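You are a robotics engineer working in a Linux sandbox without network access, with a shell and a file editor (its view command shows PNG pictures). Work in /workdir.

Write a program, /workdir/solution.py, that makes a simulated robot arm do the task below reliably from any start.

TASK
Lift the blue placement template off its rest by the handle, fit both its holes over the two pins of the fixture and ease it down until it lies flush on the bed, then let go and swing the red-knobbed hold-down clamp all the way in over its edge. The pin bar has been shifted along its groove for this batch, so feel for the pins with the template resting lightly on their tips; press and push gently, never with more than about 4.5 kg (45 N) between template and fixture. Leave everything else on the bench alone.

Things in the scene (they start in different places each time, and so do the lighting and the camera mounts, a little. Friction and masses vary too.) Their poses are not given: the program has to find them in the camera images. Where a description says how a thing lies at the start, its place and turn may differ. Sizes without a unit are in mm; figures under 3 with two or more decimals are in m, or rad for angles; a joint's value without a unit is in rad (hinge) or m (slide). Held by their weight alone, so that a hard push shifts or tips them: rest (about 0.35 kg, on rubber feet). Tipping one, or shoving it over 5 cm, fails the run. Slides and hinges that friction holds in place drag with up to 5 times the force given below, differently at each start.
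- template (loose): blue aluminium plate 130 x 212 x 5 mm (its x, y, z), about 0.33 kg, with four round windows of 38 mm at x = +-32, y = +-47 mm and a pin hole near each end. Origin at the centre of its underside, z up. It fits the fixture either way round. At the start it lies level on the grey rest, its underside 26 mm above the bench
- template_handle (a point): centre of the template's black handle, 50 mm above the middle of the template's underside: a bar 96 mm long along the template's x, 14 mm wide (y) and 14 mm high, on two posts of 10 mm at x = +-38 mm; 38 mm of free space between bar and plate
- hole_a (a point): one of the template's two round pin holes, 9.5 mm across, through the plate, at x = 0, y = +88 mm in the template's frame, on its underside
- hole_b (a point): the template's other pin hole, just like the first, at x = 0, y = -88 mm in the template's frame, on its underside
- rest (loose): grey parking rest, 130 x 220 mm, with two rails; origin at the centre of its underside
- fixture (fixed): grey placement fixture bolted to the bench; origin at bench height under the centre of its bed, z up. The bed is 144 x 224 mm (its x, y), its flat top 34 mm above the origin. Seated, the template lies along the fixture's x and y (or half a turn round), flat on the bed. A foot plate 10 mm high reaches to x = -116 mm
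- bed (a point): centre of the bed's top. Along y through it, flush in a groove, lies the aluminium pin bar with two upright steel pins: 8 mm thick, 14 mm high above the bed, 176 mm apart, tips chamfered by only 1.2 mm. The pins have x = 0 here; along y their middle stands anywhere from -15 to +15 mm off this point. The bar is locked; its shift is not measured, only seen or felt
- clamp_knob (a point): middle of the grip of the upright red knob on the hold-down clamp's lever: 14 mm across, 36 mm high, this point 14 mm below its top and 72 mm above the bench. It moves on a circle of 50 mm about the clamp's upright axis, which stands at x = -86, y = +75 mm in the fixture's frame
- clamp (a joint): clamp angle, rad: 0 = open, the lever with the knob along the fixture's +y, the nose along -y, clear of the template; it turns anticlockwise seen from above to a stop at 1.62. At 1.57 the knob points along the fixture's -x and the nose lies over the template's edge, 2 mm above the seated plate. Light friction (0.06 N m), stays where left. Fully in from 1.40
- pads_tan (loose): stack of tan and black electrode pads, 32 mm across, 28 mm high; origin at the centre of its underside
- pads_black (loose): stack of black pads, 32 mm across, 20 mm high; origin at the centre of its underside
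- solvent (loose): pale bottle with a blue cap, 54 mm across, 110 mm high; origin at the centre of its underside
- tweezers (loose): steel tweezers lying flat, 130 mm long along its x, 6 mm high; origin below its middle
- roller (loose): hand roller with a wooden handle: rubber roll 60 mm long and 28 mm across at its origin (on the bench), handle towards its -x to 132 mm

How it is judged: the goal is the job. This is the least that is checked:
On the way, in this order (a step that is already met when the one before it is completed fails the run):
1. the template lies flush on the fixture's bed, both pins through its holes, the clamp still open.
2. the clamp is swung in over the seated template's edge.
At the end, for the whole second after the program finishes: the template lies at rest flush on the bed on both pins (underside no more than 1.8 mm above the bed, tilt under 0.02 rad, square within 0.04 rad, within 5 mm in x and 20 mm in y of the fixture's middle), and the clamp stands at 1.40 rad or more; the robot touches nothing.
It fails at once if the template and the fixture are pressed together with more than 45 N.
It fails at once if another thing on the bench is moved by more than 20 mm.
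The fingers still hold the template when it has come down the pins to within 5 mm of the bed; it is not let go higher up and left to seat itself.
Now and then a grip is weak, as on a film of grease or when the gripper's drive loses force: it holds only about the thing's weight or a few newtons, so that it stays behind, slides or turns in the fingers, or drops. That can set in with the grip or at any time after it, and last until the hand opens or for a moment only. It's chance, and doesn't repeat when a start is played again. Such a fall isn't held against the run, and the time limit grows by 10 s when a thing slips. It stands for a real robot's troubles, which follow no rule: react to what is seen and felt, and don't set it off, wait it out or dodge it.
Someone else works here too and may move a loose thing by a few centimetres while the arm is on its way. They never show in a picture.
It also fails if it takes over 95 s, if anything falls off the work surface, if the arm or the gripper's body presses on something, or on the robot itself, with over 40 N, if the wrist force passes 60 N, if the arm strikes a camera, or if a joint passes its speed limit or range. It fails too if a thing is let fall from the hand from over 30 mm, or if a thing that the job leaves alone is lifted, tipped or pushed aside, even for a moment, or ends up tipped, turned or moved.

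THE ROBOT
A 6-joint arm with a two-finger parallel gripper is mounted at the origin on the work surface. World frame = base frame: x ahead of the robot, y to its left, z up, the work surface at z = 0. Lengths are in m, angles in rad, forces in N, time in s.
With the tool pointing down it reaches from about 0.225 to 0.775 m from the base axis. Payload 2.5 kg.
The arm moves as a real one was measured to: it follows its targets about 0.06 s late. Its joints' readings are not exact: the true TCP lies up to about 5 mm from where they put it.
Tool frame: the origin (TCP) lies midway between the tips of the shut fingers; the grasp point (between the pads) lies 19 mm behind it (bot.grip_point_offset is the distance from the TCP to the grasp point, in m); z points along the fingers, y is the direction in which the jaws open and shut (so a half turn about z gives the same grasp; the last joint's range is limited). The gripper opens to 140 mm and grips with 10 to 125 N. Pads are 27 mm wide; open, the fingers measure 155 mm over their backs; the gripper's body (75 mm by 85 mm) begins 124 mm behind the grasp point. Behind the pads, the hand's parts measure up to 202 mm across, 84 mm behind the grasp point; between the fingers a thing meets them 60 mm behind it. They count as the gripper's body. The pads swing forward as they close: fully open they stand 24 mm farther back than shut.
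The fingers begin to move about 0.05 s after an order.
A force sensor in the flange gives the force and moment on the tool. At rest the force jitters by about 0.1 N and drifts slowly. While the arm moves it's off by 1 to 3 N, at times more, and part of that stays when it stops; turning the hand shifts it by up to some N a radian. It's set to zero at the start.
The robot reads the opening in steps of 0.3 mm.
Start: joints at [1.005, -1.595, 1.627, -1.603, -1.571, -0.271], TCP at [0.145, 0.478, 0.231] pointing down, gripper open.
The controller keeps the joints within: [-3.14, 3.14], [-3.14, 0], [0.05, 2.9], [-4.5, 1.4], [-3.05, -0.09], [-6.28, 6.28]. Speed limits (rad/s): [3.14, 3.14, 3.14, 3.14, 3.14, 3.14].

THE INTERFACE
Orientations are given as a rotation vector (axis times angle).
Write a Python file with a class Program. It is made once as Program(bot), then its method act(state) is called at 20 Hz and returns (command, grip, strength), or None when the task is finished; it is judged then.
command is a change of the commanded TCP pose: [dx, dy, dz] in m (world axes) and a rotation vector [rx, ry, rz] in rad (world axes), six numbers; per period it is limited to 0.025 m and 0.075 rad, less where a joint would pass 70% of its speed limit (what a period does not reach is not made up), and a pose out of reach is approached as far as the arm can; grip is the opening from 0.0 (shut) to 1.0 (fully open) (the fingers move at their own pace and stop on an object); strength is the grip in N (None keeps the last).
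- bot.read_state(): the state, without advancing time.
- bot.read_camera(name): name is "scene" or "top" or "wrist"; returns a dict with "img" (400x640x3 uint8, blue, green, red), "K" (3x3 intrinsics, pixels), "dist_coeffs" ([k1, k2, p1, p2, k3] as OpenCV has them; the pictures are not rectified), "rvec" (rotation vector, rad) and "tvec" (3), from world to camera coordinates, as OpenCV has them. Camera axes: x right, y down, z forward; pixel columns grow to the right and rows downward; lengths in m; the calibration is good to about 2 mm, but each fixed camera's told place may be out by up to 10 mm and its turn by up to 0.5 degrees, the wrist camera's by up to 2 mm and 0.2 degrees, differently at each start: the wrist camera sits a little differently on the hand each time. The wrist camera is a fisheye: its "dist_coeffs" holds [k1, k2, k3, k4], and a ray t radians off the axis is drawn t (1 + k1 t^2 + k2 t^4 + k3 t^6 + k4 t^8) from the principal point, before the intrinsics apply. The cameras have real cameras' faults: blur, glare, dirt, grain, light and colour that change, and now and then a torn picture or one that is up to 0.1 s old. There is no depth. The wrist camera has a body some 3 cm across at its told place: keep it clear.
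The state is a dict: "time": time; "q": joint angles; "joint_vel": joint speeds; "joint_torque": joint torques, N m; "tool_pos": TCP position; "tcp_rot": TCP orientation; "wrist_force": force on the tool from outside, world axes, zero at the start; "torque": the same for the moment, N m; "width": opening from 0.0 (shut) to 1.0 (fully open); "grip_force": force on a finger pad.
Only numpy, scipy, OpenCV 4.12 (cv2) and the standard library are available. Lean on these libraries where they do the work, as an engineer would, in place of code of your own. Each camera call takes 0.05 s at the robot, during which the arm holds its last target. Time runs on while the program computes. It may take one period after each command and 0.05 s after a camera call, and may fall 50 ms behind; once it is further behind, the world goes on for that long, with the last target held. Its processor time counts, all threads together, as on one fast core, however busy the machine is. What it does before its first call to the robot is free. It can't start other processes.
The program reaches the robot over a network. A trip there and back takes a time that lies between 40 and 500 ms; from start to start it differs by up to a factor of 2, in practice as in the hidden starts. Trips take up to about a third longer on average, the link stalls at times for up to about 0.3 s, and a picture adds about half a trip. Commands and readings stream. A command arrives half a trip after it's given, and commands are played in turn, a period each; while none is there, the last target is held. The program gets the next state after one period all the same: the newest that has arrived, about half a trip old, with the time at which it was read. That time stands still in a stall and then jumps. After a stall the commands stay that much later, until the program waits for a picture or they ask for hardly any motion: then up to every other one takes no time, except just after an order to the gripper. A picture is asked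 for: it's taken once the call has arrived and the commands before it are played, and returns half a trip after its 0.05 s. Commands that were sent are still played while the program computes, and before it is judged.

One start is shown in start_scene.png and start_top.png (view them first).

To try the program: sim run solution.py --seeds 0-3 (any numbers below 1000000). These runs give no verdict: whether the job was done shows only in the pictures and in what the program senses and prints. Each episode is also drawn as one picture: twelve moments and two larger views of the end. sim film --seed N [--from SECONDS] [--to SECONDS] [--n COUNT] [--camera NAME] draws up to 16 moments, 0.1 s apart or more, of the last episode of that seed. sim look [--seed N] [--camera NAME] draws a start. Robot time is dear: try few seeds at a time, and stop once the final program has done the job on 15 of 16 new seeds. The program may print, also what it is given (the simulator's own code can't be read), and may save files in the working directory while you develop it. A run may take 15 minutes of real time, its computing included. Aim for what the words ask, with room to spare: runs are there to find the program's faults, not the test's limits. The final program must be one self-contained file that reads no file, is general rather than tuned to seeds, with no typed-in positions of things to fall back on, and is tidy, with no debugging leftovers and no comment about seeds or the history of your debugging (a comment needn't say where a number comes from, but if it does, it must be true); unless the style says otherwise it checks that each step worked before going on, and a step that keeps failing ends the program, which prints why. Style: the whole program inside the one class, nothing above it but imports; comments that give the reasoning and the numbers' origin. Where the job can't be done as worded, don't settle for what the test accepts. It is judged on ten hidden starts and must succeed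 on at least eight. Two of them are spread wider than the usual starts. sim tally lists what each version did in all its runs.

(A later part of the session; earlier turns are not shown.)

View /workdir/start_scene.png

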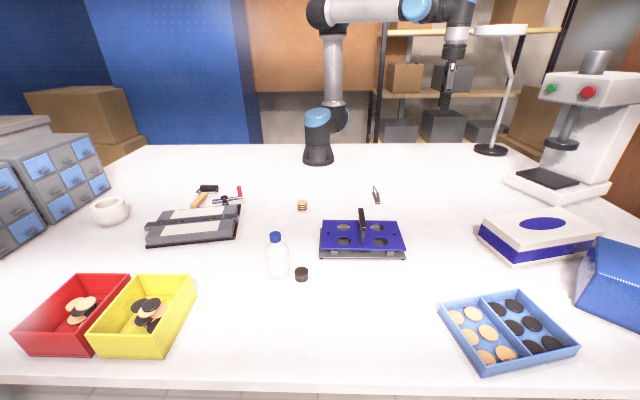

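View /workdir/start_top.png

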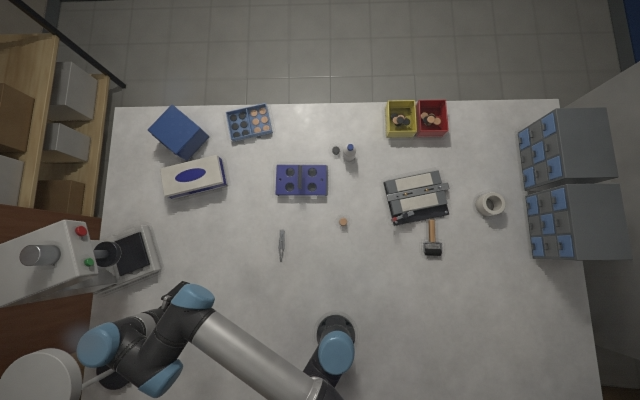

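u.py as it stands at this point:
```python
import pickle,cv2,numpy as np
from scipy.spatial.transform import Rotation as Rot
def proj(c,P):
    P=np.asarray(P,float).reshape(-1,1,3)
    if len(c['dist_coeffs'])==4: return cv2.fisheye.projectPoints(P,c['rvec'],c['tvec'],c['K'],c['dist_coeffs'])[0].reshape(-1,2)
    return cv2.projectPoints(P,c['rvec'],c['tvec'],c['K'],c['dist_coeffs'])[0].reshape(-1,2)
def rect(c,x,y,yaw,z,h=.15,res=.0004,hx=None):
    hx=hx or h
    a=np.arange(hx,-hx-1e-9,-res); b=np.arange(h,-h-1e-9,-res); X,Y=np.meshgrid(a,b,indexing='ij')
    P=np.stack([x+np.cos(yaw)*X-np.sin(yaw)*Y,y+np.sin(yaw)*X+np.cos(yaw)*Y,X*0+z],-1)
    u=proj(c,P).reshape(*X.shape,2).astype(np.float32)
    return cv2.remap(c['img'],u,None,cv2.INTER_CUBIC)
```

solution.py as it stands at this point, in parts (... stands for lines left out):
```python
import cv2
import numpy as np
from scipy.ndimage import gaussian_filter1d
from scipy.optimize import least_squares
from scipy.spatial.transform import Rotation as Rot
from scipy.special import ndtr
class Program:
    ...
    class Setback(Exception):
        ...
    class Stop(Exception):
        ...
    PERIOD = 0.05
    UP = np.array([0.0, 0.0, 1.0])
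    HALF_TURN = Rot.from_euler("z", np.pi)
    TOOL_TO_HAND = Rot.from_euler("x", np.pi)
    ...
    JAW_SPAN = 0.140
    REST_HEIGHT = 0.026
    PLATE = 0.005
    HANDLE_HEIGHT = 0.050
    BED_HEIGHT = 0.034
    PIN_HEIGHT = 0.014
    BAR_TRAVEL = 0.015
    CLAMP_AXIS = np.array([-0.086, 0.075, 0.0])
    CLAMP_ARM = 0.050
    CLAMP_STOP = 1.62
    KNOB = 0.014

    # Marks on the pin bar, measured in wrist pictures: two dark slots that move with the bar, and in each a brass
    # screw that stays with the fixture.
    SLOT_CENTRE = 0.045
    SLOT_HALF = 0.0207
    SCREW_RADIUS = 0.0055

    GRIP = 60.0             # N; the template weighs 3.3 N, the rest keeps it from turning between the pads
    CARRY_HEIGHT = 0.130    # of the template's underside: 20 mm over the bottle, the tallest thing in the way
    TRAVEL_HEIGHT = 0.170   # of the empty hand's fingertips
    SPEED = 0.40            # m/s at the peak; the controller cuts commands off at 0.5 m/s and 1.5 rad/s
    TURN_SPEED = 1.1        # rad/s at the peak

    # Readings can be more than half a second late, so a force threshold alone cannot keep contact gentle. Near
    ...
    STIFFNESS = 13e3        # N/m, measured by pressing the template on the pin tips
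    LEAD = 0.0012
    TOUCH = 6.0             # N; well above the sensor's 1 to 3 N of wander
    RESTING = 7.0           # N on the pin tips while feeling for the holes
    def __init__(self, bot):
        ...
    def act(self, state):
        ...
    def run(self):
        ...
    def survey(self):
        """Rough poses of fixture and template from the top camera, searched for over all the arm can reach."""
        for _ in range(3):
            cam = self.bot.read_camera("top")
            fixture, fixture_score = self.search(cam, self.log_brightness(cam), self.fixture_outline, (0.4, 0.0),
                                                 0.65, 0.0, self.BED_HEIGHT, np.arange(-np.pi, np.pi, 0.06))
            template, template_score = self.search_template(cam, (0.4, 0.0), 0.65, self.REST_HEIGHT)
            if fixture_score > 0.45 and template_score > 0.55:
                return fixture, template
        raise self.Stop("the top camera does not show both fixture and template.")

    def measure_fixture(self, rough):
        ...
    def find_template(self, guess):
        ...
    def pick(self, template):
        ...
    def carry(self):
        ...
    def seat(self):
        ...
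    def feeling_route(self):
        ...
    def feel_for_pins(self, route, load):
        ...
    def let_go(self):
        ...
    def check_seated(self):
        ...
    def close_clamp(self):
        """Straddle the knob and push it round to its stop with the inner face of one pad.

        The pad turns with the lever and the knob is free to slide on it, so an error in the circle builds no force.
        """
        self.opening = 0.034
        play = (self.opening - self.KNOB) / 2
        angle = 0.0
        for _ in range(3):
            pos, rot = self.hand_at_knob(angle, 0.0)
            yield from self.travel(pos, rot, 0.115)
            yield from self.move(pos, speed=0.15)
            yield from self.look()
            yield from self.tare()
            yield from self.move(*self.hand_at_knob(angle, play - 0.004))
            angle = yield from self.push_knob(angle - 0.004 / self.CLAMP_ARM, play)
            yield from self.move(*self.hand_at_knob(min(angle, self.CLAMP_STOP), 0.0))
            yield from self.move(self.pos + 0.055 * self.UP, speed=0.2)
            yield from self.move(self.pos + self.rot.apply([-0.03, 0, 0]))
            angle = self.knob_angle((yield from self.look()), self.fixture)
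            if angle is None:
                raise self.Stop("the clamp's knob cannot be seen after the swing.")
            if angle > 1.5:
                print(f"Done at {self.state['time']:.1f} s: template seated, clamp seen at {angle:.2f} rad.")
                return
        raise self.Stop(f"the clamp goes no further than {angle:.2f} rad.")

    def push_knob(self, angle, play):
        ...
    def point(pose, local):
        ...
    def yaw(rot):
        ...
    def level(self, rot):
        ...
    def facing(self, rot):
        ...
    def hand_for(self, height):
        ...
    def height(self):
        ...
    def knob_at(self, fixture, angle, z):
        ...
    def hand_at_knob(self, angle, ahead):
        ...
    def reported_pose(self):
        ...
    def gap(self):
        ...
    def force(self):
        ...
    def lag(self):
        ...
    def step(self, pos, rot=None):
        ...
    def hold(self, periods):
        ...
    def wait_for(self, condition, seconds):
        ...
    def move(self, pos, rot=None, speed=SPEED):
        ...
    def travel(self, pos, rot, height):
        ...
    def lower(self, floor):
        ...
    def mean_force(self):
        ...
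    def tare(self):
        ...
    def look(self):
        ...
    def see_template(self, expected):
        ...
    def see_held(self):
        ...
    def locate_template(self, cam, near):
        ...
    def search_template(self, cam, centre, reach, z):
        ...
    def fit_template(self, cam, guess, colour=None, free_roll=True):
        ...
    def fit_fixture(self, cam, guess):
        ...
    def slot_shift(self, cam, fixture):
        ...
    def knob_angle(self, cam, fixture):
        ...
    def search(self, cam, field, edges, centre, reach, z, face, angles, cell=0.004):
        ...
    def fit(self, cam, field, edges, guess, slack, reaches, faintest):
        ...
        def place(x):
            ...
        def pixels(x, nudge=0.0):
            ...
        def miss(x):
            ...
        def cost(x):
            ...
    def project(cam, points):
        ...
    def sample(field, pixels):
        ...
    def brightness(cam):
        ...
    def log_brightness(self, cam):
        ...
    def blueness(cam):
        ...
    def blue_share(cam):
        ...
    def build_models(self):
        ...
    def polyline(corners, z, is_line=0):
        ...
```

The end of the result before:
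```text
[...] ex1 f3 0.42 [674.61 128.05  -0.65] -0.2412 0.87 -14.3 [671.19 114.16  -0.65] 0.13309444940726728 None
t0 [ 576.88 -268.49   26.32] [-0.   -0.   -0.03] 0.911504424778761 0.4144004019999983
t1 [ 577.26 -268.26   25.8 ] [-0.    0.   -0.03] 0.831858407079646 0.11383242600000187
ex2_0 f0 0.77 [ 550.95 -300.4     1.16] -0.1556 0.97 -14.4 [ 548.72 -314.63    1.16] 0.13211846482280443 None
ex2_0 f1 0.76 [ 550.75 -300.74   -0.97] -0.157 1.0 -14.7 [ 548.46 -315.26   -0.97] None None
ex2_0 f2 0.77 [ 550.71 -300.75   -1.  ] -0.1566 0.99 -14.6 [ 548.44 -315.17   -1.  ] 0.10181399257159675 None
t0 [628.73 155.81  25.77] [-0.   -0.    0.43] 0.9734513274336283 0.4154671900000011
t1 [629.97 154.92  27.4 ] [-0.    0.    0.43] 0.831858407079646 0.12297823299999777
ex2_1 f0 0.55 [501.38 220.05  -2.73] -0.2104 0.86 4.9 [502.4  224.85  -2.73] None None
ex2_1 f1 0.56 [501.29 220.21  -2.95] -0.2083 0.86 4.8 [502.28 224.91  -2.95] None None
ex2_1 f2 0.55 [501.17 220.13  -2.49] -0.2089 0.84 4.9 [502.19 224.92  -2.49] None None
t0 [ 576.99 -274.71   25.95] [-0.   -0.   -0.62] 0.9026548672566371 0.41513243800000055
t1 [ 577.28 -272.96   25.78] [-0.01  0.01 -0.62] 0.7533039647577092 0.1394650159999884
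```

```bash
cd /workdir; python3 - <<'E'
s=open('solution.py').read()
s=s.replace('''self.fixture_outline, (0.4, 0.0),
                                                 0.65, 0.0,''','''self.fixture_outline, *self.WORKSPACE,
                                                 0.0,''').replace('(0.4, 0.0), 0.65,','*self.WORKSPACE,')
s=s.replace('''    GRIP = 60.0 ''','''    WORKSPACE = (0.3, 0.0), 0.55    # centre and half side of the square of bench that is searched
    GRIP = 60.0 ''')
s=s.replace(", searched for over all the arm can reach","")
s=s.replace('''            pos, rot = self.hand_at_knob(angle, 0.0)
            yield from self.travel(pos, rot, 0.115)
            yield from self.move(pos, speed=0.15)
''','''            yield from self.travel(*self.hand_at_knob(angle, 0.0), 0.115)
            seen = self.knob_angle((yield from self.look()), self.fixture)
            if seen is not None and abs(seen - angle) > 0.08:
                angle = seen
                yield from self.travel(*self.hand_at_knob(angle, 0.0), 0.115)
            yield from self.move(*self.hand_at_knob(angle, 0.0), speed=0.15)
''')
open('solution.py','w').write(s)
E
cat > devtail.py <<'E'


import pickle,os,time
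_P=Program
class Program(_P):
    OFF=__OFF__
    def __init__(s,bot):
        s.pics=[];s.log=[];s.tag='';o=s
        class W:
            grip_point_offset=bot.grip_point_offset
            def read_state(w): return bot.read_state()
            def read_camera(w,n):
                c=bot.read_camera(n); o.pics.append((o.tag,c,bot.read_state())); return c
        np.set_printoptions(precision=2,suppress=True,linewidth=200)
        super().__init__(W())
    def P(s,*a): print(f"{s.state['time']:.1f}",*a)
    def act(s,st):
        r=super().act(st); s.log.append((st,s.pos,s.tag,s.force_zero))
        if r is None: s.dump()
        return r
    def dump(s):
        pickle.dump((s.pics,s.log,s.fixture,s.bar_shift),open(f"d/r_{int(time.time()*10)}.pkl",'wb'))
    def rel(s,p): return s.fixture[1].inv().apply(p[0]-s.point(s.fixture,[0,s.bar_shift,.034]))*1e3,(s.fixture[1].inv()*p[1]).as_rotvec()*1e3
    def measure_fixture(s,r):
        s.tag='fix'; yield from super().measure_fixture(r); s.P('fix',s.fixture[0]*1e3,round(s.yaw(s.fixture[1]),3),round(s.bar_shift*1e3,1),len(s.pics))
        s.fixture=s.point(s.fixture,[s.OFF[0]*1e-3,0,0]),s.fixture[1]; s.bar_shift+=s.OFF[1]*1e-3
    def find_template(s,g):
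        s.tag='find'; r=yield from super().find_template(g); s.P('tem',r[0]*1e3,r[1].as_rotvec(),'moved',(r[0]-g[0])*1e3); return r
    def pick(s,t):
        s.tag='pick'; yield from super().pick(t); s.P('held',s.held[0]*1e3,s.held[1].as_rotvec()*1e3,round(s.state['grip_force']))
    def carry(s):
        s.tag='carry'; yield from super().carry(); s.P('held',s.held[0]*1e3,s.held[1].as_rotvec()*1e3,round(s.state['grip_force'])); s.tag='seat'
    def mean_force(s):
        f=yield from super().mean_force()
        if s.held is not None and getattr(s,'lowered',0): s.P('  F',s.fixture[1].inv().apply(f),*s.rel((s.point(s.reported_pose(),s.held[0]),s.rot*s.held[1]))); s.lowered=0
        return f
    def lower(s,f):
        r=yield from super().lower(f); s.lowered=1; return r
    def feel_for_pins(s,r,l):
        s.tag='feel'; yield from super().feel_for_pins(r,l); s.P('  felt',len(r)); s.tag='seat'
    def see_template(s,e):
        r=yield from super().see_template(e)
        if s.tag=='check' and r is not None: s.P('seated',*s.rel(r))
        return r
    def check_seated(s):
        s.tag='check'; yield from super().check_seated(); s.tag='clamp'
    def knob_angle(s,c,f):
        r=super().knob_angle(c,f)
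        if s.tag=='clamp': s.P('knob',r and round(r,3))
        return r
    def push_knob(s,a,p):
        s.tag='push'; r=yield from super().push_knob(a,p); s.P('pushed',round(r,3),s.force()); s.tag='clamp'; return r
E
cat > dev.sh <<'E'
#!/bin/bash
# dev.sh seeds [offset] [extra file]
(cat solution.py; sed "s/__OFF__/${2:-(0,0)}/" devtail.py; [ -n "$3" ] && cat $3) > dev.py; sim run dev.py --seeds $1
E
chmod +x dev.sh; ./dev.sh 0-1
```

```text
seed 0: ran (37.67 s, 1.33 s of it while the program computed)
  peaks (forces smoothed over 0.04 s; joint_speed as a share of its limit): {'wrist_N': 10.35, 'joint_speed': 0.4}
  printed:
    6.7 fix [674.86 127.84  -0.39] -0.243 -14.0 5
    9.3 tem [ 576.64 -268.42   24.95] [-0.   -0.   -0.03] moved [-7.36 -4.42 -1.05]
    13.2 held [ -0.33  -0.66 -32.02] [-0.    0.    0.69] 59
    17.8 held [ -0.32   0.02 -34.62] [ 0.   -0.    2.61] 61
    22.3   F [-1.57  1.54  8.09] [ 1.1  -0.43  1.26] [ 0.   -0.   -1.77]
    23.4 seated [ 1.12 -0.82  1.1 ] [ 0.   -0.   -0.13]
    26.1 knob 0.075
    29.0 pushed 0.832 [12.14  1.74 -0.79]
    30.6 knob 0.801
    31.4 knob 0.805
    34.7 pushed 1.649 [ 7.85  9.29 -0.69]
    36.3 knob 1.622
    Done at 36.3 s: template seated, clamp seen at 1.62 rad.
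seed 1: ran (34.43 s, 1.26 s of it while the program computed)
  peaks (forces smoothed over 0.04 s; joint_speed as a share of its limit): {'wrist_N': 24.76, 'joint_speed': 0.39}
  printed:
    6.7 fix [ 550.52 -300.43   -1.75] -0.157 -14.9 4
    9.6 tem [628.4  155.77  26.06] [-0.   -0.    0.43] moved [  8.4  -16.23   0.06]
    13.5 held [ -0.3    1.2  -32.37] [-0.   -0.    6.83] 59
    18.5 held [ -0.22   1.37 -32.  ] [-0.   -0.    2.49] 59
    22.7   F [-2.09  1.44 10.8 ] [ 0.23 -0.34  2.65] [-0.    0.    0.97]
    23.8 seated [-0.23 -0.53  1.96] [-0.   -0.   -1.27]
    26.5 knob 0.043
    31.3 pushed 1.73 [ 1.53 12.5  11.63]
    33.1 knob 1.621
    Done at 33.1 s: template seated, clamp seen at 1.62 rad.
seed 0 drawn, picture: /workdir/pics/film_7_0.png
seed 1 drawn, picture: /workdir/pics/film_7_1.png
2 run
```

View /workdir/pics/film_7_0.png

```bash
cd /workdir; cat > lg.py <<'E'
from u import *; import glob,sys
np.set_printoptions(precision=2,suppress=True,linewidth=200)
f=sorted(glob.glob('d/r_*'))[int(sys.argv[1])];pics,L,fx,sh=pickle.load(open(f,'rb'))
for i,(st,p,tag,z) in enumerate(L):
    if tag in sys.argv[2].split(',') and i%int(sys.argv[3])==0:
        q=fx[1].inv()
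        print(tag,f"{st['time']:.2f}",q.apply(p-fx[0])*1e3,q.apply(st['tool_pos']-p)*1e3,q.apply(st['wrist_force']-z),q.apply(st['torque']),round(st['width']*140,1),round(st['grip_force'],1))
E
python3 lg.py -2 push 2; python3 lg.py -1 push 2;  python3 lg.py -2 seat 3
```

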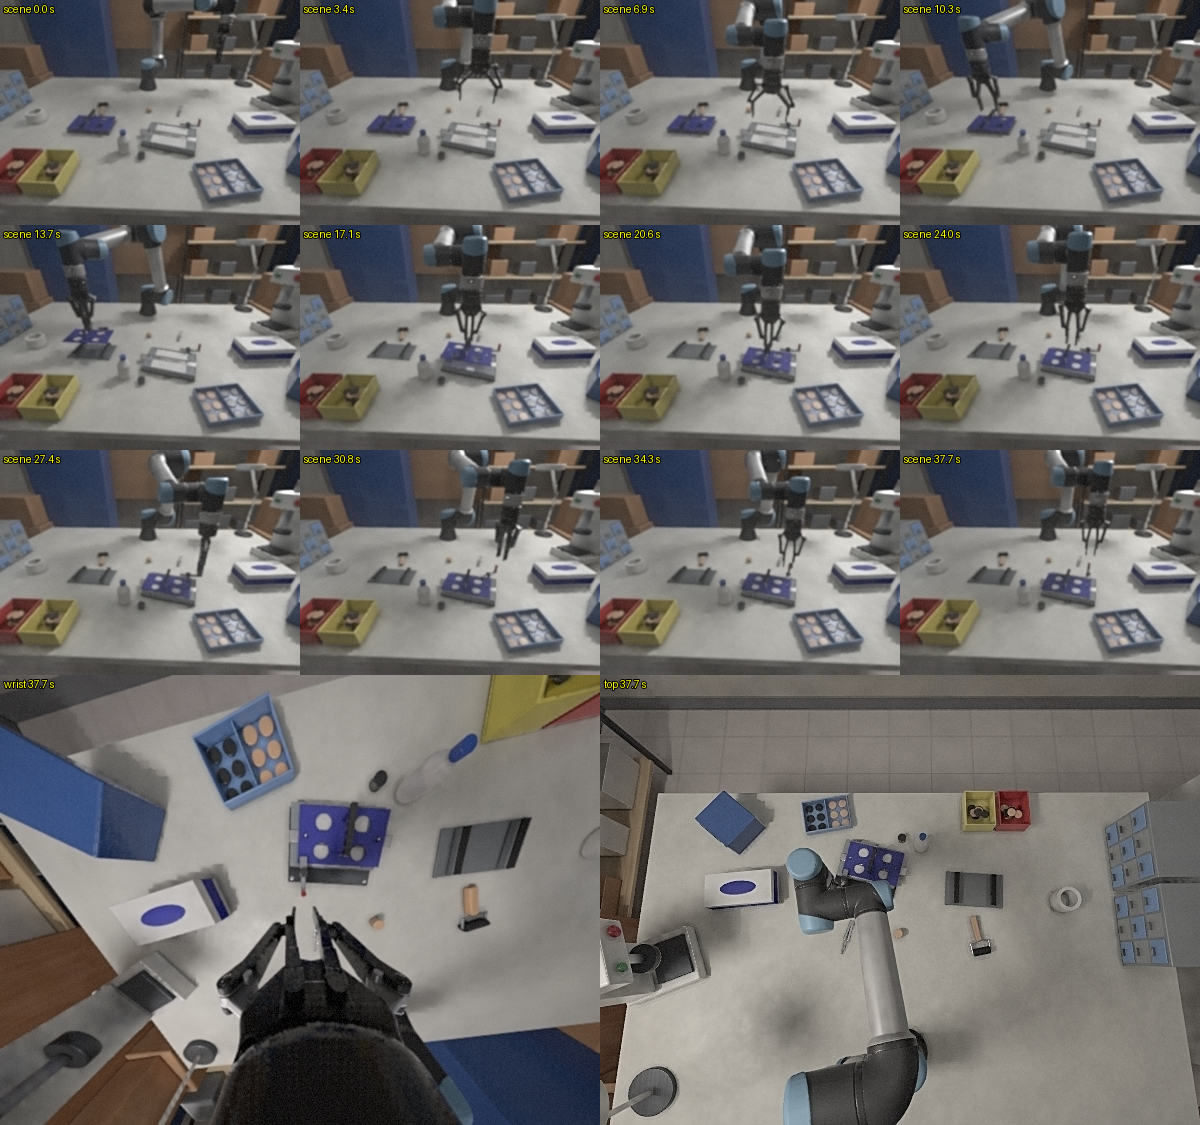

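```text
push 27.87 [-93.99 125.36  63.  ] [ 5.55 -0.36 -0.06] [ 0.05  0.61 -0.19] [ 0.01  0.03 -0.12] 34.0 0.0
push 27.97 [-97.79 124.61  63.  ] [ 5.99  0.43 -0.02] [0.38 0.72 0.44] [-0.01  0.03 -0.12] 34.0 0.0
push 28.07 [-101.26  123.65   63.  ] [ 5.86  1.44 -0.01] [1.14 0.13 0.34] [ 0.03  0.07 -0.14] 34.0 0.0
push 28.17 [-104.68  122.45   63.  ] [5.73 1.88 0.  ] [ 0.46  0.84 -0.04] [ 0.04  0.03 -0.13] 34.0 0.0
push 28.27 [-107.84  121.08   63.  ] [5.65 2.08 0.08] [ 4.07 -2.36 -2.79] [-0.41 -1.32 -0.16] 34.0 2.1
push 28.37 [-110.97  119.46   63.  ] [5.53 2.38 0.08] [ 5.18 -2.69 -2.55] [-0.44 -1.35 -0.16] 34.0 2.0
push 28.47 [-113.94  117.65   63.  ] [5.38 2.7  0.13] [ 5.77 -1.97 -1.14] [-0.44 -1.39 -0.16] 34.0 2.0
push 28.57 [-116.77  115.66   63.  ] [5.2  3.01 0.17] [ 4.28 -2.85 -1.62] [-0.38 -1.44 -0.17] 34.0 2.0
push 28.67 [-119.45  113.49   63.  ] [5.02 3.3  0.22] [ 4.39 -2.96 -1.58] [-0.33 -1.47 -0.17] 34.0 2.0
push 28.77 [-121.96  111.15   63.  ] [4.8  3.6  0.26] [ 5.26 -1.95  0.85] [-0.28 -1.51 -0.16] 34.0 2.0
push 28.87 [-124.32  108.64   63.  ] [4.56 3.91 0.27] [ 4.66 -2.22  0.18] [-0.18 -1.52 -0.15] 34.0 2.0
push 28.97 [-126.51  105.97   63.  ] [4.28 4.21 0.27] [ 4.43 -2.54 -0.18] [-0.08 -1.54 -0.16] 34.0 2.0
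push 29.07 [-128.5   103.18   63.  ] [3.99 4.48 0.27] [ 5.11 -1.54 -0.56] [ 0.01 -1.56 -0.15] 34.0 2.0
push 29.17 [-130.3   100.25   63.  ] [3.68 4.74 0.26] [ 4.   -1.55 -0.1 ] [ 0.13 -1.54 -0.14] 34.0 2.0
push 29.27 [-131.91   97.19   63.  ] [3.35 4.98 0.26] [ 4.1  -2.6  -0.79] [ 0.23 -1.52 -0.13] 34.0 1.9
push 29.37 [-133.3    94.04   63.  ] [3.   5.2  0.25] [ 4.25 -0.9   0.03] [ 0.31 -1.5  -0.14] 34.0 1.9
push 29.47 [-134.48   90.81   63.  ] [2.65 5.39 0.24] [ 4.52 -0.9   0.4 ] [ 0.42 -1.49 -0.11] 34.0 1.9
push 29.57 [-135.43   87.51   63.  ] [2.29 5.55 0.24] [ 5.71 -2.12 -0.24] [ 0.48 -1.48 -0.12] 34.0 1.9
push 29.67 [-136.17   84.13   63.  ] [1.91 5.69 0.22] [ 6.38 -1.49 -0.03] [ 0.56 -1.47 -0.12] 34.0 1.9
push 29.77 [-136.67   80.73   63.  ] [1.53 5.81 0.21] [ 3.26 -2.36  0.04] [ 0.68 -1.43 -0.13] 34.0 1.9
push 29.87 [-136.94   77.29   63.  ] [1.14 5.9  0.2 ] [ 5.29 -1.47  2.23] [ 0.77 -1.37 -0.11] 34.0 1.9
push 29.97 [-136.98   73.84   63.  ] [0.73 5.96 0.19] [ 4.73 -1.12  1.71] [ 0.89 -1.27 -0.09] 34.0 1.9
push 30.07 [-136.78   70.42   63.  ] [0.32 6.   0.18] [ 3.73 -1.25  2.02] [ 1.02 -1.11 -0.09] 34.0 1.9
push 30.17 [-136.36   67.01   63.  ] [-0.11  6.01  0.16] [ 3.43 -1.62  1.16] [ 1.13 -0.91 -0.07] 34.0 2.0
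push 30.27 [-136.3    66.63   63.  ] [0.06 2.99 0.16] [ 3.65 -1.85  2.34] [ 1.26 -0.69 -0.06] 34.0 2.0
push 30.37 [-136.12   65.63   63.  ] [0.1  1.77 0.14] [ 3.33 -1.57  3.62] [ 1.24 -0.5  -0.02] 34.0 1.9
push 30.47 [-135.92   64.63   63.  ] [0.03 2.05 0.15] [ 3.63 -1.11  2.68] [ 1.27 -0.53 -0.03] 34.0 1.9
push 30.57 [-135.71   63.63   63.  ] [-0.02  2.07  0.14] [ 3.08 -2.04  2.73] [ 1.28 -0.44 -0.05] 34.0 2.0
push 30.67 [-135.47   62.64   63.  ] [-0.07  2.07  0.14] [ 1.93 -1.11  3.33] [ 1.31 -0.36 -0.05] 34.0 2.0
push 30.77 [-135.21   61.65   63.  ] [-0.13  2.07  0.13] [ 1.03 -1.42  2.97] [ 1.33 -0.27 -0.02] 34.0 2.0
push 30.87 [-134.94   60.67   63.  ] [-0.18  2.07  0.13] [ 1.99 -2.84  3.96] [ 1.35 -0.19 -0.03] 34.0 2.0
push 30.97 [-134.64   59.7    63.  ] [-0.24  2.05  0.13] [ 2.48 -2.28  3.47] [ 1.35 -0.12 -0.04] 34.0 2.0
push 31.07 [-134.32   58.73   63.  ] [-0.28  2.14  0.12] [1.62 0.65 5.02] [ 2.2   0.03 -0.02] 34.0 3.3
push 31.17 [-133.99   57.76   63.  ] [-0.28  2.75  0.06] [0.53 5.55 7.89] [ 3.91  0.22 -0.01] 34.0 5.9
push 31.27 [-133.78   57.2    63.  ] [-0.14  2.99  0.  ] [ 0.65 10.43 10.93] [ 5.63  0.44 -0.  ] 34.0 8.5
push 27.62 [-96. 125.  63.] [ 5.92 -0.04 -0.06] [-1.06  1.07  0.11] [-0.48  0.05 -0.12] 34.0 0.0
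push 27.72 [-99.08 124.28  63.  ] [5.95 0.88 0.  ] [-0.1   1.14 -0.45] [-0.44 -0.06 -0.14] 34.0 0.0
push 27.82 [-102.64  123.2    63.  ] [ 5.8   1.64 -0.01] [ 0.14  1.31 -0.11] [-0.46  0.   -0.12] 34.0 0.0
push 27.92 [-105.79  121.99   63.  ] [5.68 2.01 0.01] [ 1.33 -0.21 -0.38] [-0.47 -0.05 -0.13] 34.0 0.0
push 28.02 [-108.55  120.73   63.  ] [5.65 2.07 0.08] [ 7.37  1.97 -2.93] [-0.34 -1.88 -0.15] 34.0 2.8
push 28.12 [-111.45  119.18   63.  ] [5.55 2.31 0.04] [ 6.2   1.28 -2.61] [-0.47 -1.87 -0.15] 34.0 2.7
push 28.22 [-114.16  117.51   63.  ] [5.44 2.54 0.03] [ 6.2   0.94 -3.06] [-0.65 -1.94 -0.17] 34.0 2.7
push 28.32 [-116.81  115.63   63.  ] [ 5.35  2.72 -0.  ] [ 7.74  0.44 -2.97] [-0.89 -2.08 -0.19] 34.0 2.6
push 28.42 [-119.34  113.58   63.  ] [ 5.2   2.98 -0.  ] [ 7.22 -0.22 -1.89] [-0.9  -2.14 -0.2 ] 34.0 2.6
push 28.52 [-121.71  111.4    63.  ] [5.   3.31 0.07] [ 8.72 -1.16 -3.06] [-0.83 -2.21 -0.2 ] 34.0 2.6
push 28.62 [-123.95  109.06   63.  ] [4.78 3.61 0.13] [10.08  1.65 -2.59] [-0.7  -2.27 -0.2 ] 34.0 2.6
push 28.72 [-126.03  106.59   63.  ] [4.55 3.9  0.16] [10.87  2.8  -2.43] [-0.6  -2.31 -0.2 ] 34.0 2.6
push 28.82 [-127.95  103.99   63.  ] [4.29 4.18 0.2 ] [ 9.84  1.59 -3.24] [-0.47 -2.27 -0.19] 34.0 2.6
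push 28.92 [-129.7   101.27   63.  ] [4.02 4.44 0.23] [11.19  3.14 -2.04] [-0.34 -2.34 -0.2 ] 34.0 2.5
push 32.79 [-128.85  102.64   63.  ] [ 4.1   4.24 -0.07] [-0.83 -1.18  0.68] [-0.45 -0.12 -0.11] 34.0 0.0
push 32.89 [-130.5   99.9   63. ] [ 3.5   4.9  -0.01] [ 0.71 -0.25 -0.52] [-0.35 -0.17 -0.14] 34.0 0.0
push 32.99 [-132.14   96.71   63.  ] [2.91 5.29 0.03] [ 5.42  4.01 -2.01] [ 0.78 -1.77 -0.13] 34.0 2.7
push 33.09 [-133.37   93.88   63.  ] [2.77 5.35 0.06] [ 5.59  4.94 -4.01] [ 0.61 -1.74 -0.14] 34.0 2.7
push 33.19 [-134.49   90.76   63.  ] [2.49 5.49 0.04] [ 7.27  4.42 -3.54] [ 0.53 -1.87 -0.17] 34.0 2.6
push 33.29 [-135.43   87.54   63.  ] [2.21 5.6  0.02] [ 6.72  5.79 -3.98] [ 0.48 -2.   -0.16] 34.0 2.6
push 33.39 [-136.12   84.41   63.  ] [1.87 5.72 0.08] [ 4.74  5.22 -2.5 ] [ 0.63 -1.88 -0.17] 34.0 2.6
push 33.49 [-136.62   81.13   63.  ] [1.52 5.82 0.13] [ 5.99  6.4  -3.52] [ 0.7  -1.87 -0.17] 34.0 2.6
push 33.59 [-136.91   77.93   63.  ] [1.17 5.9  0.17] [ 7.28  6.11 -2.94] [ 0.82 -1.84 -0.18] 34.0 2.6
push 33.69 [-136.99   74.67   63.  ] [0.8  5.96 0.19] [ 6.61  7.4  -2.37] [ 0.92 -1.8  -0.16] 34.0 2.5
push 33.79 [-136.87   71.46   63.  ] [0.46 5.99 0.24] [ 7.92  6.88 -1.2 ] [ 1.05 -1.76 -0.17] 34.0 2.5
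push 33.89 [-136.54   68.26   63.  ] [0.1  6.01 0.27] [ 6.58  6.66 -0.58] [ 1.08 -1.68 -0.16] 34.0 2.5
push 33.99 [-136.52   68.11   63.  ] [0.23 2.98 0.29] [ 6.56  8.17 -1.95] [ 1.2  -1.63 -0.16] 34.0 2.5
push 34.09 [-136.37   67.1    63.  ] [0.28 1.72 0.27] [ 5.9   9.44 -1.32] [ 1.22 -1.52 -0.15] 34.0 2.4
push 34.19 [-136.21   66.1    63.  ] [0.2  2.21 0.28] [ 5.85  9.12 -2.45] [ 1.23 -1.63 -0.16] 34.0 2.4
push 34.29 [-136.02   65.09   63.  ] [0.14 2.28 0.28] [ 5.56  9.7  -1.52] [ 1.31 -1.48 -0.15] 34.0 2.4
push 34.39 [-135.81   64.1    63.  ] [0.08 2.3  0.28] [ 5.48  9.22 -2.1 ] [ 1.32 -1.47 -0.16] 34.0 2.4
push 34.49 [-135.58   63.1    63.  ] [0.04 2.3  0.28] [ 5.51 10.2  -0.89] [ 1.35 -1.41 -0.16] 34.0 2.4
push 34.59 [-135.33   62.11   63.  ] [-0.01  2.3   0.27] [ 5.13 10.14 -1.52] [ 1.37 -1.42 -0.15] 34.0 2.4
push 34.69 [-135.07   61.13   63.  ] [-0.04  2.3   0.27] [ 4.75 10.59 -0.15] [ 1.42 -1.41 -0.15] 34.0 2.4
seat 18.56 [  0.22 -16.22  85.  ] [-0.09  0.23 -0.05] [-5.7  -1.09 -2.69] [-0.03  0.03 -0.04] 11.5 59.1
seat 18.71 [  0.22 -16.22  85.  ] [-0.21  0.13 -0.37] [-5.39 -0.95 -2.67] [-0.04  0.04 -0.03] 11.5 59.1
seat 19.00 [  0.22 -16.22  85.  ] [-0.2   0.13 -0.35] [-5.27 -0.72 -2.73] [-0.04  0.03 -0.03] 11.5 59.1
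seat 19.15 [  0.22 -16.22  84.4 ] [-0.2   0.14  0.24] [-0.02 -0.33 -0.04] [-0.03  0.03 -0.03] 11.5 59.1
seat 19.30 [  0.22 -16.22  83.5 ] [-0.19  0.12  0.66] [ 0.05 -0.19 -0.48] [-0.03  0.06 -0.03] 11.5 59.1
seat 19.45 [  0.22 -16.22  82.6 ] [-0.2   0.13  0.64] [ 0.3  -0.68 -0.19] [-0.03  0.05 -0.04] 11.5 59.1
seat 19.60 [  0.22 -16.22  81.7 ] [-0.2   0.13  0.63] [-0.22 -0.2  -0.01] [-0.03  0.05 -0.04] 11.5 59.1
seat 19.75 [  0.22 -16.22  80.8 ] [-0.21  0.13  0.63] [-0.93 -0.54 -0.44] [-0.03  0.06 -0.04] 11.5 59.1
seat 19.90 [  0.22 -16.22  79.9 ] [-0.21  0.13  0.64] [-0.73 -0.21 -0.89] [-0.03  0.05 -0.04] 11.5 59.1
seat 20.05 [  0.22 -16.22  79.  ] [-0.16  0.14  0.66] [-0.79 -0.14 -0.59] [-0.03 -0.05 -0.02] 11.5 59.1
seat 20.20 [  0.22 -16.22  78.1 ] [-0.14  0.13  0.67] [-0.55  0.57  0.15] [-0.03 -0.11  0.  ] 11.5 59.1
seat 20.35 [  0.22 -16.22  77.2 ] [-0.14  0.13  0.68] [-0.19  0.21 -0.96] [-0.03 -0.09 -0.  ] 11.5 59.1
seat 20.50 [  0.22 -16.22  76.3 ] [-0.13  0.13  0.68] [ 0.06  0.27 -0.81] [-0.03 -0.13  0.01] 11.5 59.1
seat 20.65 [  0.22 -16.22  75.4 ] [-0.13  0.13  0.68] [ 0.32 -0.43 -0.16] [-0.04 -0.15 -0.  ] 11.5 59.1
seat 20.80 [  0.22 -16.22  74.5 ] [-0.13  0.13  0.68] [ 0.02 -0.82  0.3 ] [-0.05 -0.16 -0.  ] 11.5 59.1
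seat 20.95 [  0.22 -16.22  73.6 ] [-0.12  0.13  0.69] [-0.17 -0.43 -0.33] [-0.04 -0.14  0.  ] 11.5 59.1
seat 21.10 [  0.22 -16.22  72.7 ] [-0.12  0.13  0.69] [ 0.24 -0.42 -0.09] [-0.04 -0.17  0.02] 11.5 59.1
seat 21.25 [  0.22 -16.22  71.8 ] [-0.13  0.13  0.69] [ 0.63 -0.1  -0.7 ] [-0.05 -0.13  0.01] 11.5 59.1
seat 21.40 [  0.22 -16.22  70.9 ] [-0.13  0.14  0.69] [ 0.    0.26 -0.04] [-0.04 -0.15  0.01] 11.5 59.1
seat 21.55 [  0.22 -16.22  70.  ] [-0.13  0.14  0.69] [0.04 1.02 0.39] [-0.04 -0.17  0.01] 11.5 59.1
seat 21.70 [  0.22 -16.22  69.1 ] [-0.13  0.13  0.68] [-0.2   0.15  0.37] [-0.04 -0.16  0.02] 11.5 59.1
seat 21.85 [  0.22 -16.22  68.2 ] [-0.13  0.14  0.69] [0.18 0.77 0.42] [-0.05 -0.17  0.02] 11.5 59.1
seat 22.00 [  0.22 -16.22  67.3 ] [-0.11  0.13  0.71] [-0.32  0.39  0.36] [-0.04 -0.11  0.01] 11.5 59.2
seat 22.15 [  0.22 -16.22  67.  ] [ 0.14 -0.06  0.7 ] [-2.11  1.51  9.78] [ 0.26  0.57 -0.02] 11.5 60.2
seat 22.30 [  0.22 -16.22  67.  ] [ 0.27 -0.15  0.67] [-2.12  1.51 10.79] [ 0.3   0.62 -0.01] 11.5 60.3
seat 22.59 [  0.22 -16.22  67.  ] [ 0.28 -0.15  0.69] [-2.14  1.41 10.84] [ 0.3   0.61 -0.02] 11.5 60.3
seat 22.74 [  0.22 -16.22  67.  ] [ 0.27 -0.15  0.68] [-2.06  1.13 10.52] [ 0.3   0.62 -0.02] 11.5 60.3
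seat 22.89 [  0.22 -16.22  67.  ] [ 0.  -0.   0.1] [-0.11  1.18  3.03] [-0.02  0.03 -0.01] 31.8 0.0
seat 23.04 [  0.22 -16.22  77.31] [ -0.06   0.05 -10.24] [-0.69  0.91  2.53] [-0.02  0.02 -0.02] 49.9 0.0
seat 23.19 [  0.22 -16.22  99.73] [ -0.28   0.16 -24.26] [0.64 1.02 1.41] [-0.01  0.05 -0.02] 49.9 0.0
seat 23.34 [  0.22 -16.22 115.78] [ -0.01   0.01 -18.46] [-2.37  0.2   2.91] [-0.01  0.06 -0.02] 49.9 0.0
```

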